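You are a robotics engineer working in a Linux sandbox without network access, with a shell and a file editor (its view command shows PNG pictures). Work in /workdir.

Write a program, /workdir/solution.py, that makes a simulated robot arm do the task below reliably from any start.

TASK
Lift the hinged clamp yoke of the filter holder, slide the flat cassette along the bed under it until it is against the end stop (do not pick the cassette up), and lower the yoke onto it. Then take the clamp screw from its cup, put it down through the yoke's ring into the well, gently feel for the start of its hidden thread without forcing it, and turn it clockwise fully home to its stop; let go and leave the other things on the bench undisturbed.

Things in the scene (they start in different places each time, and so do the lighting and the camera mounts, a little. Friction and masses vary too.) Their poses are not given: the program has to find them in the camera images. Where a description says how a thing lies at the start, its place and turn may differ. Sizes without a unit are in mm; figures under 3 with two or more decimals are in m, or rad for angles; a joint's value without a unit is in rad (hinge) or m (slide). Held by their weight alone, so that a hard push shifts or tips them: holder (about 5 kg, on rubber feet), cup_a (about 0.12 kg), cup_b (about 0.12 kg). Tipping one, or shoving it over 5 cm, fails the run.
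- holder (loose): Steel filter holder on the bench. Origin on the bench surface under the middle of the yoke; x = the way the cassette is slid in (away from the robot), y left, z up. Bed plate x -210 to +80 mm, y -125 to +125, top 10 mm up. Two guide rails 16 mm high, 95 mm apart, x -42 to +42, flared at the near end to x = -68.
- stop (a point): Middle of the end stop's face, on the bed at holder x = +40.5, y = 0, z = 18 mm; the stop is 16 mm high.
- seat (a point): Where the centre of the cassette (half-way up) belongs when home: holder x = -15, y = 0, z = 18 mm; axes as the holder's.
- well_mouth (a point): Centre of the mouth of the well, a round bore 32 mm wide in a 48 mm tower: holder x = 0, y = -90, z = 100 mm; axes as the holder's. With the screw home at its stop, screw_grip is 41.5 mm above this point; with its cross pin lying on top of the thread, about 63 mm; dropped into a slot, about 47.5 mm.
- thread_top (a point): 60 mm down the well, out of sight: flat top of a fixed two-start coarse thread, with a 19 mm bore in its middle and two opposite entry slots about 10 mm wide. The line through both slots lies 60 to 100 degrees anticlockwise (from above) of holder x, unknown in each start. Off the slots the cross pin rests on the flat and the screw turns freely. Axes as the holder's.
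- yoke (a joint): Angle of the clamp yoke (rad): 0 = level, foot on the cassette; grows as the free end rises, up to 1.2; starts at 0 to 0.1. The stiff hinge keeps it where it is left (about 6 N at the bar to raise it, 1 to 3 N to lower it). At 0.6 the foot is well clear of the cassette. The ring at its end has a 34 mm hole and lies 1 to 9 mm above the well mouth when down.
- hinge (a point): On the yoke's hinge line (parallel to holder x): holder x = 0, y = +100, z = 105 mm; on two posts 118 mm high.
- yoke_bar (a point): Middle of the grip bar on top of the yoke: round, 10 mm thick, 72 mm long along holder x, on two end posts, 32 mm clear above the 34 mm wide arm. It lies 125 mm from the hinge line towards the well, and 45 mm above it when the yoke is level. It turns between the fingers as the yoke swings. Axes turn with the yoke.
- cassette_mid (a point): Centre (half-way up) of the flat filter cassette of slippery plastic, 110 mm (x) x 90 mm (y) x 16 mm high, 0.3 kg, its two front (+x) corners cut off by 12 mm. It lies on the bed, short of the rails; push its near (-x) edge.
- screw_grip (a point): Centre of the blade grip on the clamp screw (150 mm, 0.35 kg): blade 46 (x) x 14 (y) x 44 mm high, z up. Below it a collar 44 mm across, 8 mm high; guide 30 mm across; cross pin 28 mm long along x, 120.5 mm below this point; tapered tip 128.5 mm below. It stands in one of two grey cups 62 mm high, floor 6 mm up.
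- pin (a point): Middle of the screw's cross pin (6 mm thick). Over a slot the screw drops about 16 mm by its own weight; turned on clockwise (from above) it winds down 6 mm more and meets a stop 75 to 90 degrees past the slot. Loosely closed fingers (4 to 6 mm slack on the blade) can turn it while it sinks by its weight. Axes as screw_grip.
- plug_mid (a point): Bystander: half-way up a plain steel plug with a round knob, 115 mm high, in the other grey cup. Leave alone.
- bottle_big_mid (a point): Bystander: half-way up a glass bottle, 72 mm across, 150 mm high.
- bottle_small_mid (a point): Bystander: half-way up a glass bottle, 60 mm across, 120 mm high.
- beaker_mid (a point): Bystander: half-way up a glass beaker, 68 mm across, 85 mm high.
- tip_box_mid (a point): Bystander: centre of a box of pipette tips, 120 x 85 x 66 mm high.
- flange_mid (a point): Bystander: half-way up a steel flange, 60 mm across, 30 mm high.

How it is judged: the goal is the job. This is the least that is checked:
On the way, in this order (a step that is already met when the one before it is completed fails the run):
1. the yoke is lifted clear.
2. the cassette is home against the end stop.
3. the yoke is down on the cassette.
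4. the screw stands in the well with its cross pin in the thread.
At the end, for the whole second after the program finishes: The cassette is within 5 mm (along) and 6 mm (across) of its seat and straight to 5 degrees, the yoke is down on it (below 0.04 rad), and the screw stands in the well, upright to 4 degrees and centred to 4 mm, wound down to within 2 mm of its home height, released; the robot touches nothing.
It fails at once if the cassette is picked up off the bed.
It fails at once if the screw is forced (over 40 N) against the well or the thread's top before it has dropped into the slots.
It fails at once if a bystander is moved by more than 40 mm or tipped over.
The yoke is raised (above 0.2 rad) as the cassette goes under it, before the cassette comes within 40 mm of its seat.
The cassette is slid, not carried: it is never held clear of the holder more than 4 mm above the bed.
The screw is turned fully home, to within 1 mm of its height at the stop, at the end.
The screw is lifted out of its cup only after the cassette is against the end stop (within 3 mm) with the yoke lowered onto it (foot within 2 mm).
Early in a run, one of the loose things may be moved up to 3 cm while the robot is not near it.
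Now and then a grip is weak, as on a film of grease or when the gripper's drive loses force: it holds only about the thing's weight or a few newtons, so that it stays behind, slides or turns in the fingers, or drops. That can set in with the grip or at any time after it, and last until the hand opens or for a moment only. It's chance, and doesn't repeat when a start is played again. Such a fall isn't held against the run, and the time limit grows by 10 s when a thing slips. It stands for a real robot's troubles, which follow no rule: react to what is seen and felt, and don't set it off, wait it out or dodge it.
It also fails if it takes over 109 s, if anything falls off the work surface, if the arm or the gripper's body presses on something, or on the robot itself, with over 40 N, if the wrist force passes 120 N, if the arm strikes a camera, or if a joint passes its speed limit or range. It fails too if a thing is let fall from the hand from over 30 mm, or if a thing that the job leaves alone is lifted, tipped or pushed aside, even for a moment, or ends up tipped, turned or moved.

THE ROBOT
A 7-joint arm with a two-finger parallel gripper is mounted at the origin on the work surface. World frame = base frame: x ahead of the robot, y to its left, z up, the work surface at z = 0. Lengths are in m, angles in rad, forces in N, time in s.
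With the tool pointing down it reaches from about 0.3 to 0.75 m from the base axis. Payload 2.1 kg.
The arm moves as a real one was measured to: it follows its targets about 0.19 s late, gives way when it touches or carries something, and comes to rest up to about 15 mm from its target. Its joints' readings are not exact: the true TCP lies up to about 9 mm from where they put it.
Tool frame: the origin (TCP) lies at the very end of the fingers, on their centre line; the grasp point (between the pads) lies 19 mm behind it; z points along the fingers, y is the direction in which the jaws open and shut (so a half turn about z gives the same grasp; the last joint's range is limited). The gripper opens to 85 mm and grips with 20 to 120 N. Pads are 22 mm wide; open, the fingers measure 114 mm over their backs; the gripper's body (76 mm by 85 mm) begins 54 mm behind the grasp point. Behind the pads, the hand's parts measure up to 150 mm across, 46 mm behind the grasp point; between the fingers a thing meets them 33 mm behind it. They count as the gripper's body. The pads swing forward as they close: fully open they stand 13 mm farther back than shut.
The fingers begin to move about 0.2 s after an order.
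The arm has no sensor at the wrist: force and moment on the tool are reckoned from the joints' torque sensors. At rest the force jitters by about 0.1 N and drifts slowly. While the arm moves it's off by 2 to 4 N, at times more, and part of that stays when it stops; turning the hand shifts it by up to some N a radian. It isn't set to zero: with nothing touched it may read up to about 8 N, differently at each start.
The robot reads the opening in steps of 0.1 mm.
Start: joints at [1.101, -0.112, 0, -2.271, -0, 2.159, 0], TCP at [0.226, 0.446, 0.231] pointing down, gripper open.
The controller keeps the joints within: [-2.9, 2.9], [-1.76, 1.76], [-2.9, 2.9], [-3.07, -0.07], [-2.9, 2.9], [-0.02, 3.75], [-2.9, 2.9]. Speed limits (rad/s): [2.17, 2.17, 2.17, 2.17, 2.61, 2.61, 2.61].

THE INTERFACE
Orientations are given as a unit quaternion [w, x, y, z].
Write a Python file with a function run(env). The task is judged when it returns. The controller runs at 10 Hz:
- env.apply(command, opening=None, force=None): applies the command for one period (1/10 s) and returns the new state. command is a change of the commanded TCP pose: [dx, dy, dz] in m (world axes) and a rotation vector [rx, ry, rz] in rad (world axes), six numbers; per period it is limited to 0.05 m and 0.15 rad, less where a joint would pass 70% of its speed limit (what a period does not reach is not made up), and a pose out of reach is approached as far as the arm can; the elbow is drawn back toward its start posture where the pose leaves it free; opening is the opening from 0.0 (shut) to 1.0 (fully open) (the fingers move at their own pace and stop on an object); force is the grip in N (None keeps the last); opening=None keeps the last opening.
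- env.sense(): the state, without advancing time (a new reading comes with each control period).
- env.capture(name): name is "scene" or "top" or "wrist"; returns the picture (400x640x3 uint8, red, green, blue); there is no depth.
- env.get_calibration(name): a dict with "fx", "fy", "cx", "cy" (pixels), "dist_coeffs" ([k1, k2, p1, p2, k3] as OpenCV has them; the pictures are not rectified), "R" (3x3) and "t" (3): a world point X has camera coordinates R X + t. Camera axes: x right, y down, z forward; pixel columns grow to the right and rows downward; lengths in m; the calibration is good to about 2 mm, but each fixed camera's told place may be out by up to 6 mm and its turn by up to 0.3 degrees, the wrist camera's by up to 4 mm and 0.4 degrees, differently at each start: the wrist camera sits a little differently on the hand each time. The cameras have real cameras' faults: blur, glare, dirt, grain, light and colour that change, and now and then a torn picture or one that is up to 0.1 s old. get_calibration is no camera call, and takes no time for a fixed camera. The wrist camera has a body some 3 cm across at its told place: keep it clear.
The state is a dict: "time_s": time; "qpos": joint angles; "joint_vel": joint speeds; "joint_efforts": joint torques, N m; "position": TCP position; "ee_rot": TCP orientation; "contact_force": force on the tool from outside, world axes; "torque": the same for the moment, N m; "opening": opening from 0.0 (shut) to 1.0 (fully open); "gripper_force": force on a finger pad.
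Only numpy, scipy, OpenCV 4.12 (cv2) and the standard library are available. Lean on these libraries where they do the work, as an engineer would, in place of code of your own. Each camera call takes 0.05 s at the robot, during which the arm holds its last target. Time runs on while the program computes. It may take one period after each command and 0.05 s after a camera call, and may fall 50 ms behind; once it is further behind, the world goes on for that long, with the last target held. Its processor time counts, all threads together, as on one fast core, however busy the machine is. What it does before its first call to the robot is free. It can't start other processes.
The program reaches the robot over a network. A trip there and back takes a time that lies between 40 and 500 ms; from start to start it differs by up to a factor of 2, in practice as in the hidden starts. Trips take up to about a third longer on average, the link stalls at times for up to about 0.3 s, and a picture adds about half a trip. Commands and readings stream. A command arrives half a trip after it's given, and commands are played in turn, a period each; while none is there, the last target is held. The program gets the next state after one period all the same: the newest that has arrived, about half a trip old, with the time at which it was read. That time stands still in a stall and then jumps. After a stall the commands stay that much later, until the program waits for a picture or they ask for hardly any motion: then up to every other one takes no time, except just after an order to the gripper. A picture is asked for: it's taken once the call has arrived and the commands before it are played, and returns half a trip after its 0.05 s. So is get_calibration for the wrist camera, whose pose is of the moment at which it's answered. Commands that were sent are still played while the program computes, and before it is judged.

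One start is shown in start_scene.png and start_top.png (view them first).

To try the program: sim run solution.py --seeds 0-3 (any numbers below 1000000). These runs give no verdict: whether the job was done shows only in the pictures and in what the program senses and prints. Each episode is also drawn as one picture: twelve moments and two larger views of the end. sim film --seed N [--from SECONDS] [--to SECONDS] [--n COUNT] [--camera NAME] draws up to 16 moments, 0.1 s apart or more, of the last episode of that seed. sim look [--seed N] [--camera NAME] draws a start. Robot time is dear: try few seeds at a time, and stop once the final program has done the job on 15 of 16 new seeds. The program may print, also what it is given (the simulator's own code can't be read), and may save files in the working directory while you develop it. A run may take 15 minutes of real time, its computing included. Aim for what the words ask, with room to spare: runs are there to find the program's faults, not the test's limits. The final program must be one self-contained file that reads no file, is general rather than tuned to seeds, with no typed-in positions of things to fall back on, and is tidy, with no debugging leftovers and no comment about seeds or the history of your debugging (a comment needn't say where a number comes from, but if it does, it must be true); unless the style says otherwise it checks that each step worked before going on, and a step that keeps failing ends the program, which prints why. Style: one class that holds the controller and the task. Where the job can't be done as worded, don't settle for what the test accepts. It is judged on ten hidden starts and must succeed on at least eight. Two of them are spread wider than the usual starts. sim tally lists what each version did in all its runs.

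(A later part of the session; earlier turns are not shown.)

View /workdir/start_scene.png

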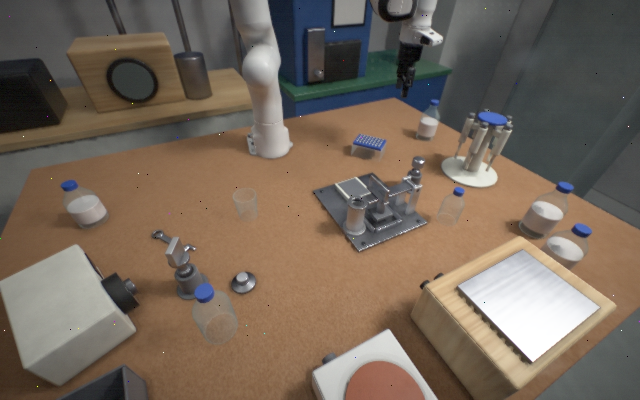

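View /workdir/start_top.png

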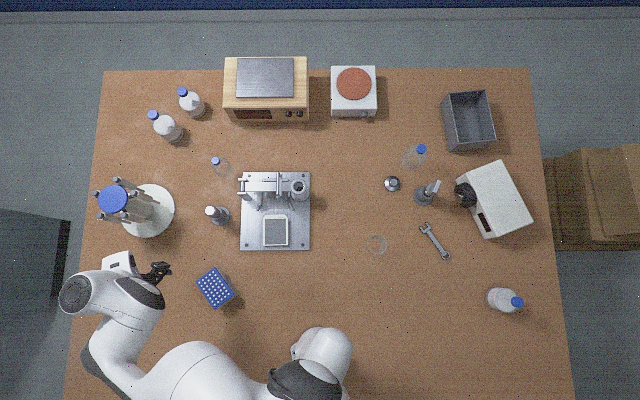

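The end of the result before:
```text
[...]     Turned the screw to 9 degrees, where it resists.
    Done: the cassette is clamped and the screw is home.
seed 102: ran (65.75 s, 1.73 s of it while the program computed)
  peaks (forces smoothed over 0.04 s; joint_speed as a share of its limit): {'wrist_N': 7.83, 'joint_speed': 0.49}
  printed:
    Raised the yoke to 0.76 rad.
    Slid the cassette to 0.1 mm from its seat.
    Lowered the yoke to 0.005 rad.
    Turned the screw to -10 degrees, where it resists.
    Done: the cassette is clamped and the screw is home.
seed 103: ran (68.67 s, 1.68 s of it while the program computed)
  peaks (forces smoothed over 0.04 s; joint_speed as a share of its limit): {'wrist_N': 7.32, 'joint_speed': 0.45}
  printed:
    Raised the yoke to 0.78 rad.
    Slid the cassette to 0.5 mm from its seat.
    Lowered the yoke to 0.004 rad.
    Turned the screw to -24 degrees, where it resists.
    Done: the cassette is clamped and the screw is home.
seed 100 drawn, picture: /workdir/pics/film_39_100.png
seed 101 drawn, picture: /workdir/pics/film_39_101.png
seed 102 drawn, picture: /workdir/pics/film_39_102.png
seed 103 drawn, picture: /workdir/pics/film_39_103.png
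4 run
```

```bash
cd /workdir && sim run solution.py --seeds 104-107; cat > dev/ends.py <<'EOF'
import sys,glob,os,cv2,numpy as np
T=[]
for s in sys.argv[1:]:
    f=sorted(glob.glob('/workdir/pics/film_*_%s.png'%s),key=os.path.getmtime)[-1];im=cv2.imread(f)
    t=np.hstack([np.vstack([im[0:225,0:300],im[450:675,900:1200]]),im[675:,:600]]);cv2.putText(t,s,(310,40),0,.9,(0,0,255),2);T.append(t)
cv2.imwrite('/workdir/dev/a.png',np.vstack([np.hstack(T[i:i+2]) for i in range(0,len(T),2)]))
EOF
python3 dev/ends.py 100 101 102 103 104 105 106 107
```

View /workdir/dev/a.png

```text
seed 104: ran (67.54 s, 1.78 s of it while the program computed)
  peaks (forces smoothed over 0.04 s; joint_speed as a share of its limit): {'wrist_N': 7.74, 'joint_speed': 0.5}
  printed:
    Raised the yoke to 0.76 rad.
    Slid the cassette to 0.3 mm from its seat.
    Lowered the yoke to 0.005 rad.
    Turned the screw to 2 degrees, where it resists.
    Done: the cassette is clamped and the screw is home.
seed 105: ran (65.84 s, 1.87 s of it while the program computed)
  peaks (forces smoothed over 0.04 s; joint_speed as a share of its limit): {'wrist_N': 6.78, 'joint_speed': 0.48}
  printed:
    Raised the yoke to 0.76 rad.
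    Slid the cassette to 0.2 mm from its seat.
    Lowered the yoke to 0.001 rad.
    Turned the screw to -20 degrees, where it resists.
    Done: the cassette is clamped and the screw is home.
seed 106: ran (71.96 s, 1.68 s of it while the program computed)
  peaks (forces smoothed over 0.04 s; joint_speed as a share of its limit): {'wrist_N': 7.3, 'joint_speed': 0.41}
  printed:
    Raised the yoke to 0.75 rad.
    Slid the cassette to 0.4 mm from its seat.
    Lowered the yoke to 0.003 rad.
    Turned the screw to -22 degrees, where it resists.
    Done: the cassette is clamped and the screw is home.
seed 107: ran (71.9 s, 1.65 s of it while the program computed)
  peaks (forces smoothed over 0.04 s; joint_speed as a share of its limit): {'wrist_N': 6.84, 'joint_speed': 0.5}
  printed:
    Raised the yoke to 0.78 rad.
    Slid the cassette to 0.0 mm from its seat.
    Lowered the yoke to 0.003 rad.
    Turned the screw to -24 degrees, where it resists.
    Done: the cassette is clamped and the screw is home.
seed 104 drawn, picture: /workdir/pics/film_43_104.png
seed 105 drawn, picture: /workdir/pics/film_43_105.png
seed 106 drawn, picture: /workdir/pics/film_43_106.png
seed 107 drawn, picture: /workdir/pics/film_43_107.png
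4 run
```

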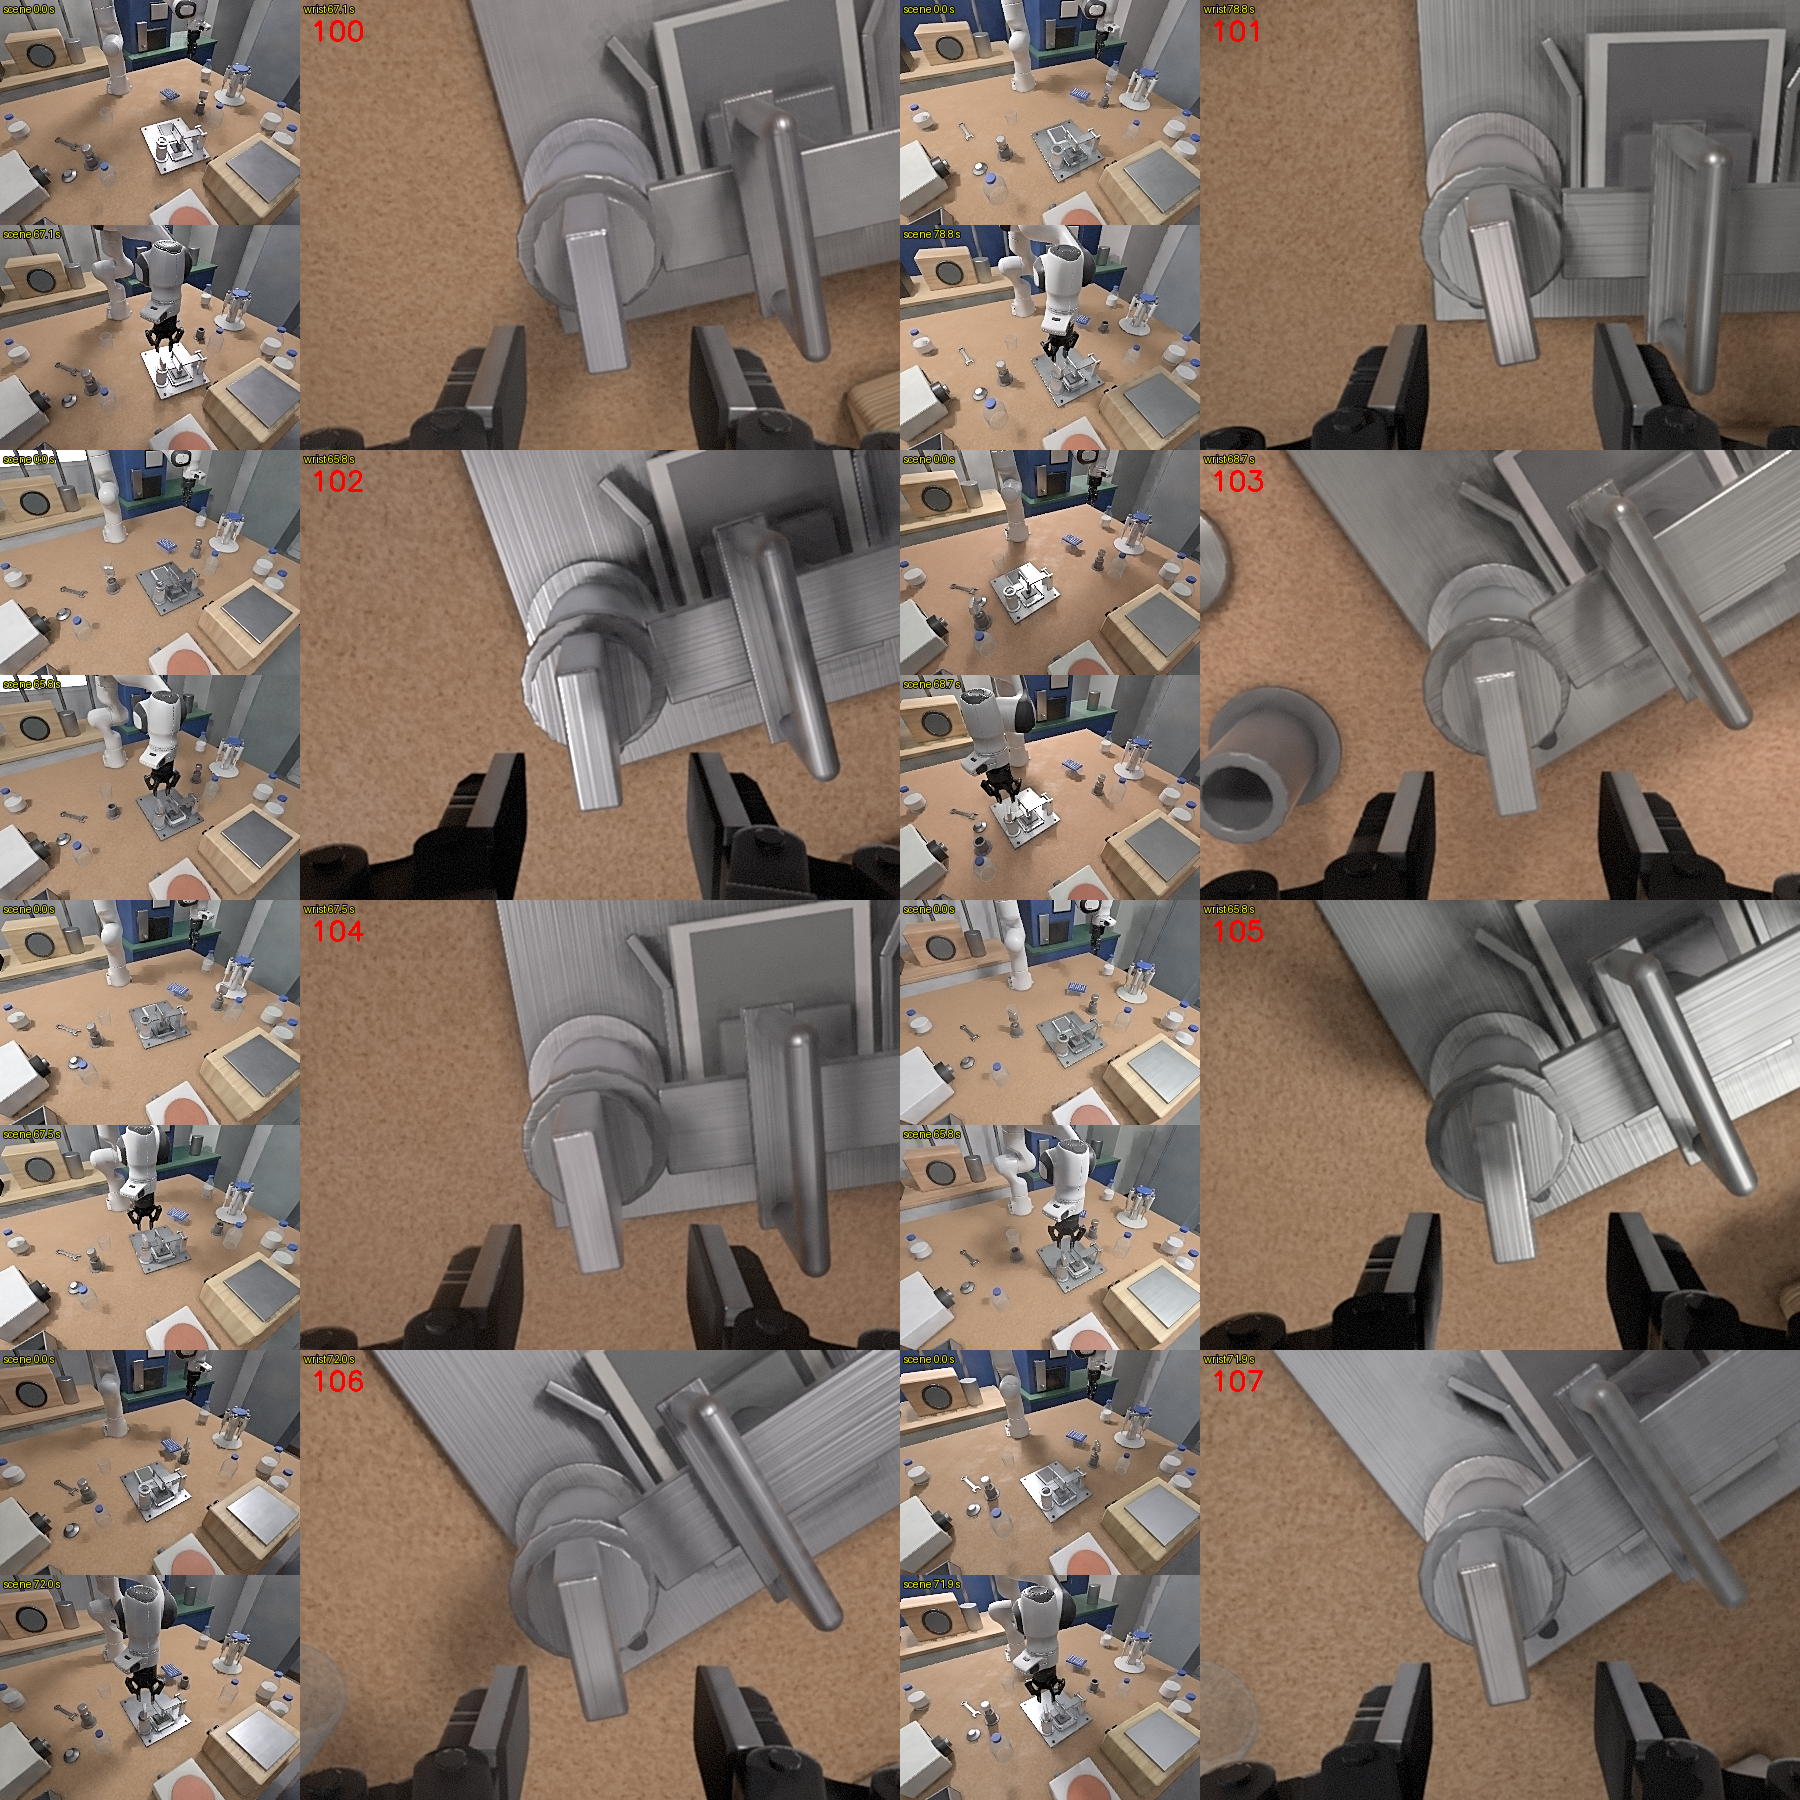

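```bash
cd /workdir && sim run solution.py --seeds 108-111 | grep -v "drawn\|printed:"; sim tally | tail -4
```

```text
seed 108: ran (69.04 s, 1.86 s of it while the program computed)
  peaks (forces smoothed over 0.04 s; joint_speed as a share of its limit): {'wrist_N': 8.21, 'joint_speed': 0.42}
    Raised the yoke to 0.77 rad.
    Slid the cassette to 0.1 mm from its seat.
    Lowered the yoke to 0.004 rad.
    Turned the screw to -27 degrees, where it resists.
    Done: the cassette is clamped and the screw is home.
seed 109: ran (69.28 s, 1.71 s of it while the program computed)
  peaks (forces smoothed over 0.04 s; joint_speed as a share of its limit): {'wrist_N': 6.81, 'joint_speed': 0.51}
    Raised the yoke to 0.78 rad.
    Slid the cassette to 0.1 mm from its seat.
    Lowered the yoke to 0.002 rad.
    Turned the screw to -20 degrees, where it resists.
    Done: the cassette is clamped and the screw is home.
seed 110: ran (67.41 s, 1.91 s of it while the program computed)
  peaks (forces smoothed over 0.04 s; joint_speed as a share of its limit): {'wrist_N': 6.82, 'joint_speed': 0.51}
    Raised the yoke to 0.77 rad.
    Slid the cassette to 0.7 mm from its seat.
    Lowered the yoke to 0.001 rad.
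    Turned the screw to 7 degrees, where it resists.
    Done: the cassette is clamped and the screw is home.
seed 111: ran (69.21 s, 1.82 s of it while the program computed)
  peaks (forces smoothed over 0.04 s; joint_speed as a share of its limit): {'wrist_N': 6.75, 'joint_speed': 0.51}
    Raised the yoke to 0.76 rad.
    Slid the cassette to 0.0 mm from its seat.
    Lowered the yoke to 0.004 rad.
    Turned the screw to -24 degrees, where it resists.
    Done: the cassette is clamped and the screw is home.
4 run
version 8, dev/rec.py: 8 runs, on seeds 5-12; peak wrist force 21 N, highest fall 148 mm, largest shift of a thing to be left alone 2 mm
version 9, dev/rec.py: 4 runs, on seeds 6,9,12-13; peak wrist force 9 N, highest fall 8 mm, largest shift of a thing to be left alone 1 mm
version 10, dev/inj.py: 1 runs, on seeds 14; peak wrist force 10 N, highest fall 74 mm, largest shift of a thing to be left alone 1 mm
version 11, solution.py as it stands: 12 runs, on seeds 100-111; peak wrist force 8 N, highest fall 8 mm, largest shift of a thing to be left alone 1 mm
```

```bash
cd /workdir && sim run solution.py --seeds 112-115 | grep -v "drawn\|printed:"; sim tally | tail -1; python3 dev/ends.py 108 109 110 111 112 113 114 115
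```

View /workdir/dev/a.png

```text
seed 112: ran (66.88 s, 1.81 s of it while the program computed)
  peaks (forces smoothed over 0.04 s; joint_speed as a share of its limit): {'wrist_N': 7.77, 'joint_speed': 0.41}
    Raised the yoke to 0.75 rad.
    Slid the cassette to 0.5 mm from its seat.
    Lowered the yoke to 0.000 rad.
    Turned the screw to -9 degrees, where it resists.
    Done: the cassette is clamped and the screw is home.
seed 113: ran (66.61 s, 1.74 s of it while the program computed)
  peaks (forces smoothed over 0.04 s; joint_speed as a share of its limit): {'wrist_N': 6.68, 'joint_speed': 0.39}
    Raised the yoke to 0.78 rad.
    Slid the cassette to 0.0 mm from its seat.
    Lowered the yoke to 0.003 rad.
    Turned the screw to 13 degrees, where it resists.
    Done: the cassette is clamped and the screw is home.
seed 114: ran (66.72 s, 1.77 s of it while the program computed)
  peaks (forces smoothed over 0.04 s; joint_speed as a share of its limit): {'wrist_N': 7.94, 'joint_speed': 0.39}
    Raised the yoke to 0.77 rad.
    Slid the cassette to 0.1 mm from its seat.
    Lowered the yoke to 0.002 rad.
    Turned the screw to -3 degrees, where it resists.
    Done: the cassette is clamped and the screw is home.
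seed 115: ran (70.73 s, 1.75 s of it while the program computed)
  peaks (forces smoothed over 0.04 s; joint_speed as a share of its limit): {'wrist_N': 8.11, 'joint_speed': 0.51}
    Raised the yoke to 0.77 rad.
    Slid the cassette to 0.3 mm from its seat.
    Lowered the yoke to 0.004 rad.
    Turned the screw to -22 degrees, where it resists.
    Done: the cassette is clamped and the screw is home.
4 run
version 11, solution.py as it stands: 16 runs, on seeds 100-115; peak wrist force 8 N, highest fall 8 mm, largest shift of a thing to be left alone 1 mm
```

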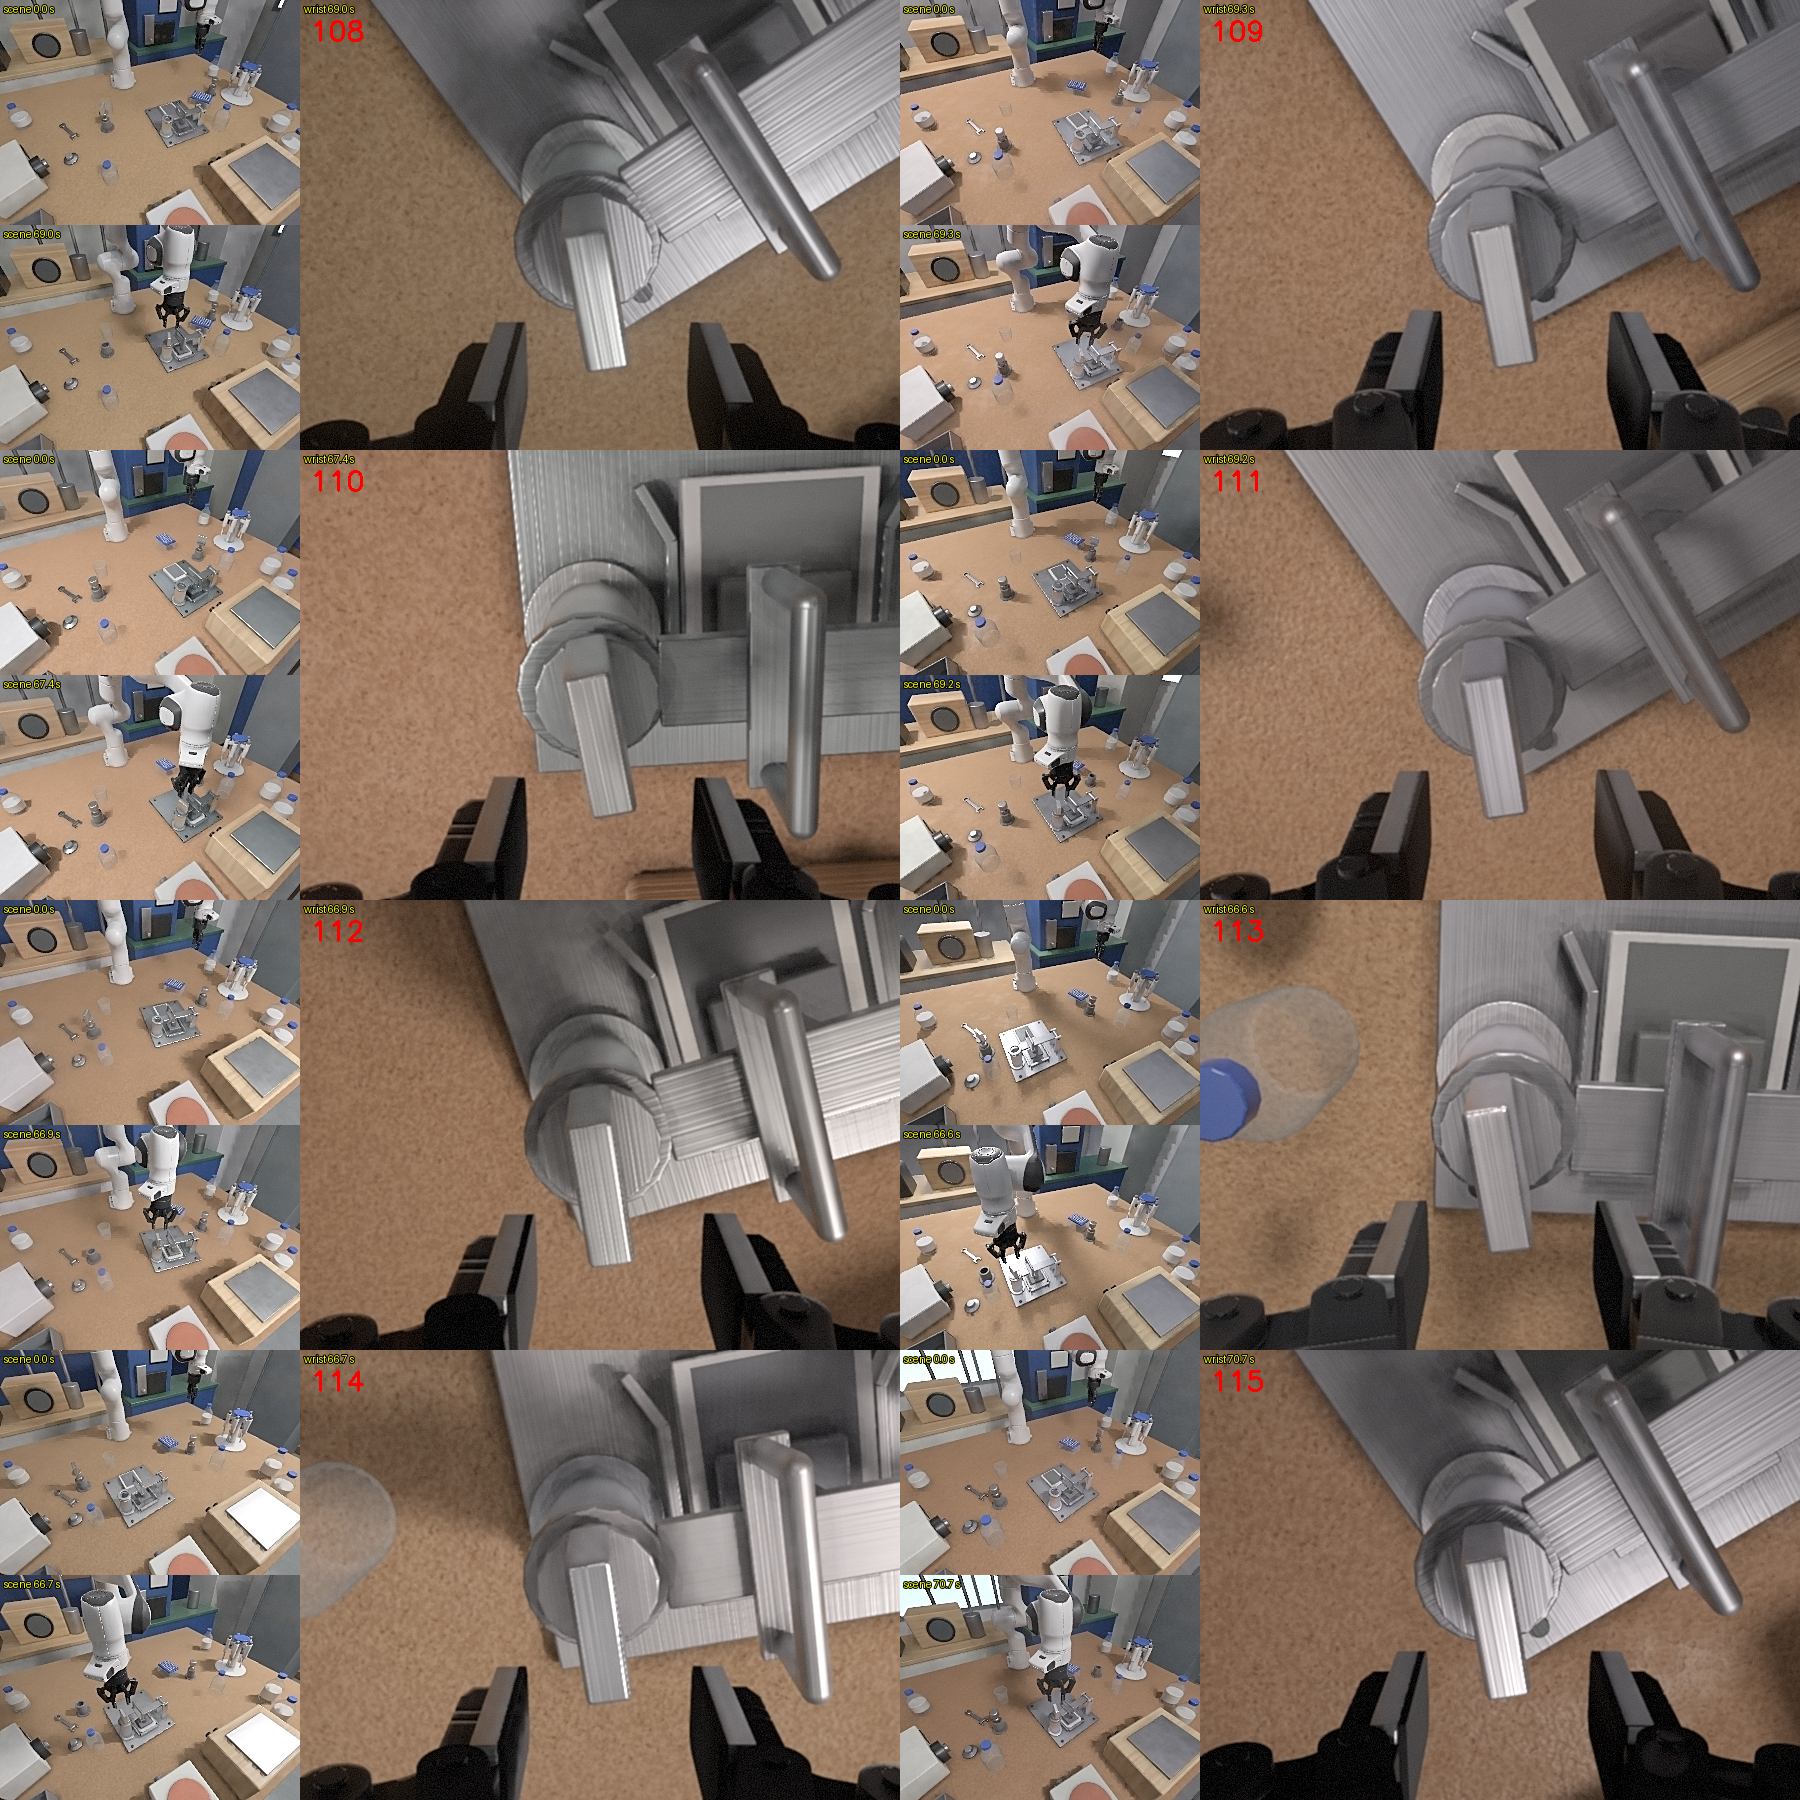

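```bash
cd /workdir && sim film --seed 101 --from 44 --to 51.5 --n 16 --camera wrist; grep -n -i "seed\|debug\|todo\|open(\|pickle" solution.py; grep -c "^class " solution.py; python3 - <<'EOF'
import re,ast
s=open('solution.py').read();t=ast.parse(s)
names=[n.name for n in ast.walk(t) if isinstance(n,ast.FunctionDef)]+[x.id for n in t.body if isinstance(n,ast.Assign) for y in n.targets for x in ast.walk(y) if isinstance(x,ast.Name)]
print('unused:',[n for n in names if len(re.findall(r'\b'+n+r'\b',s))<2], len(s.splitlines()))
EOF
```

```text
picture: /workdir/pics/part_1_101.png
1
unused: ['__init__'] 1016
```

View /workdir/pics/part_1_101.png

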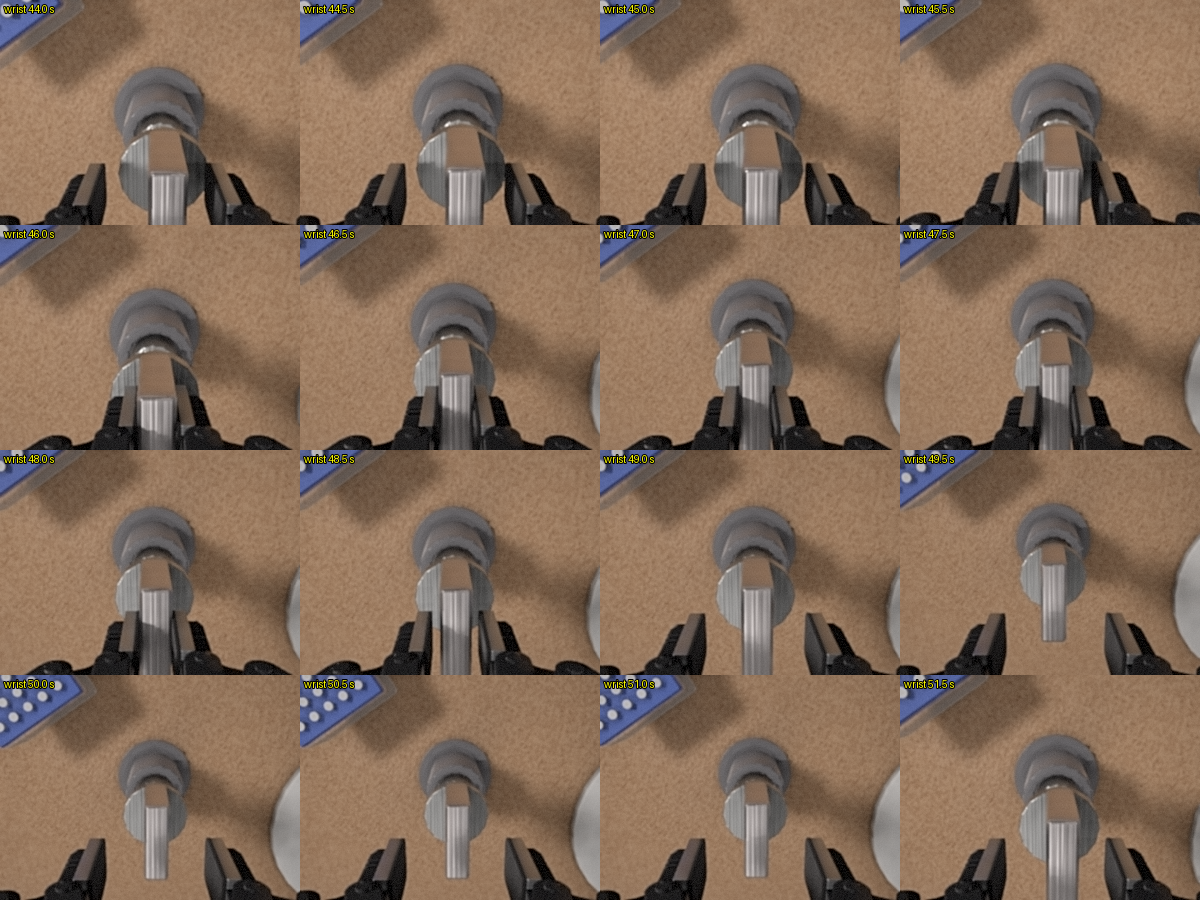

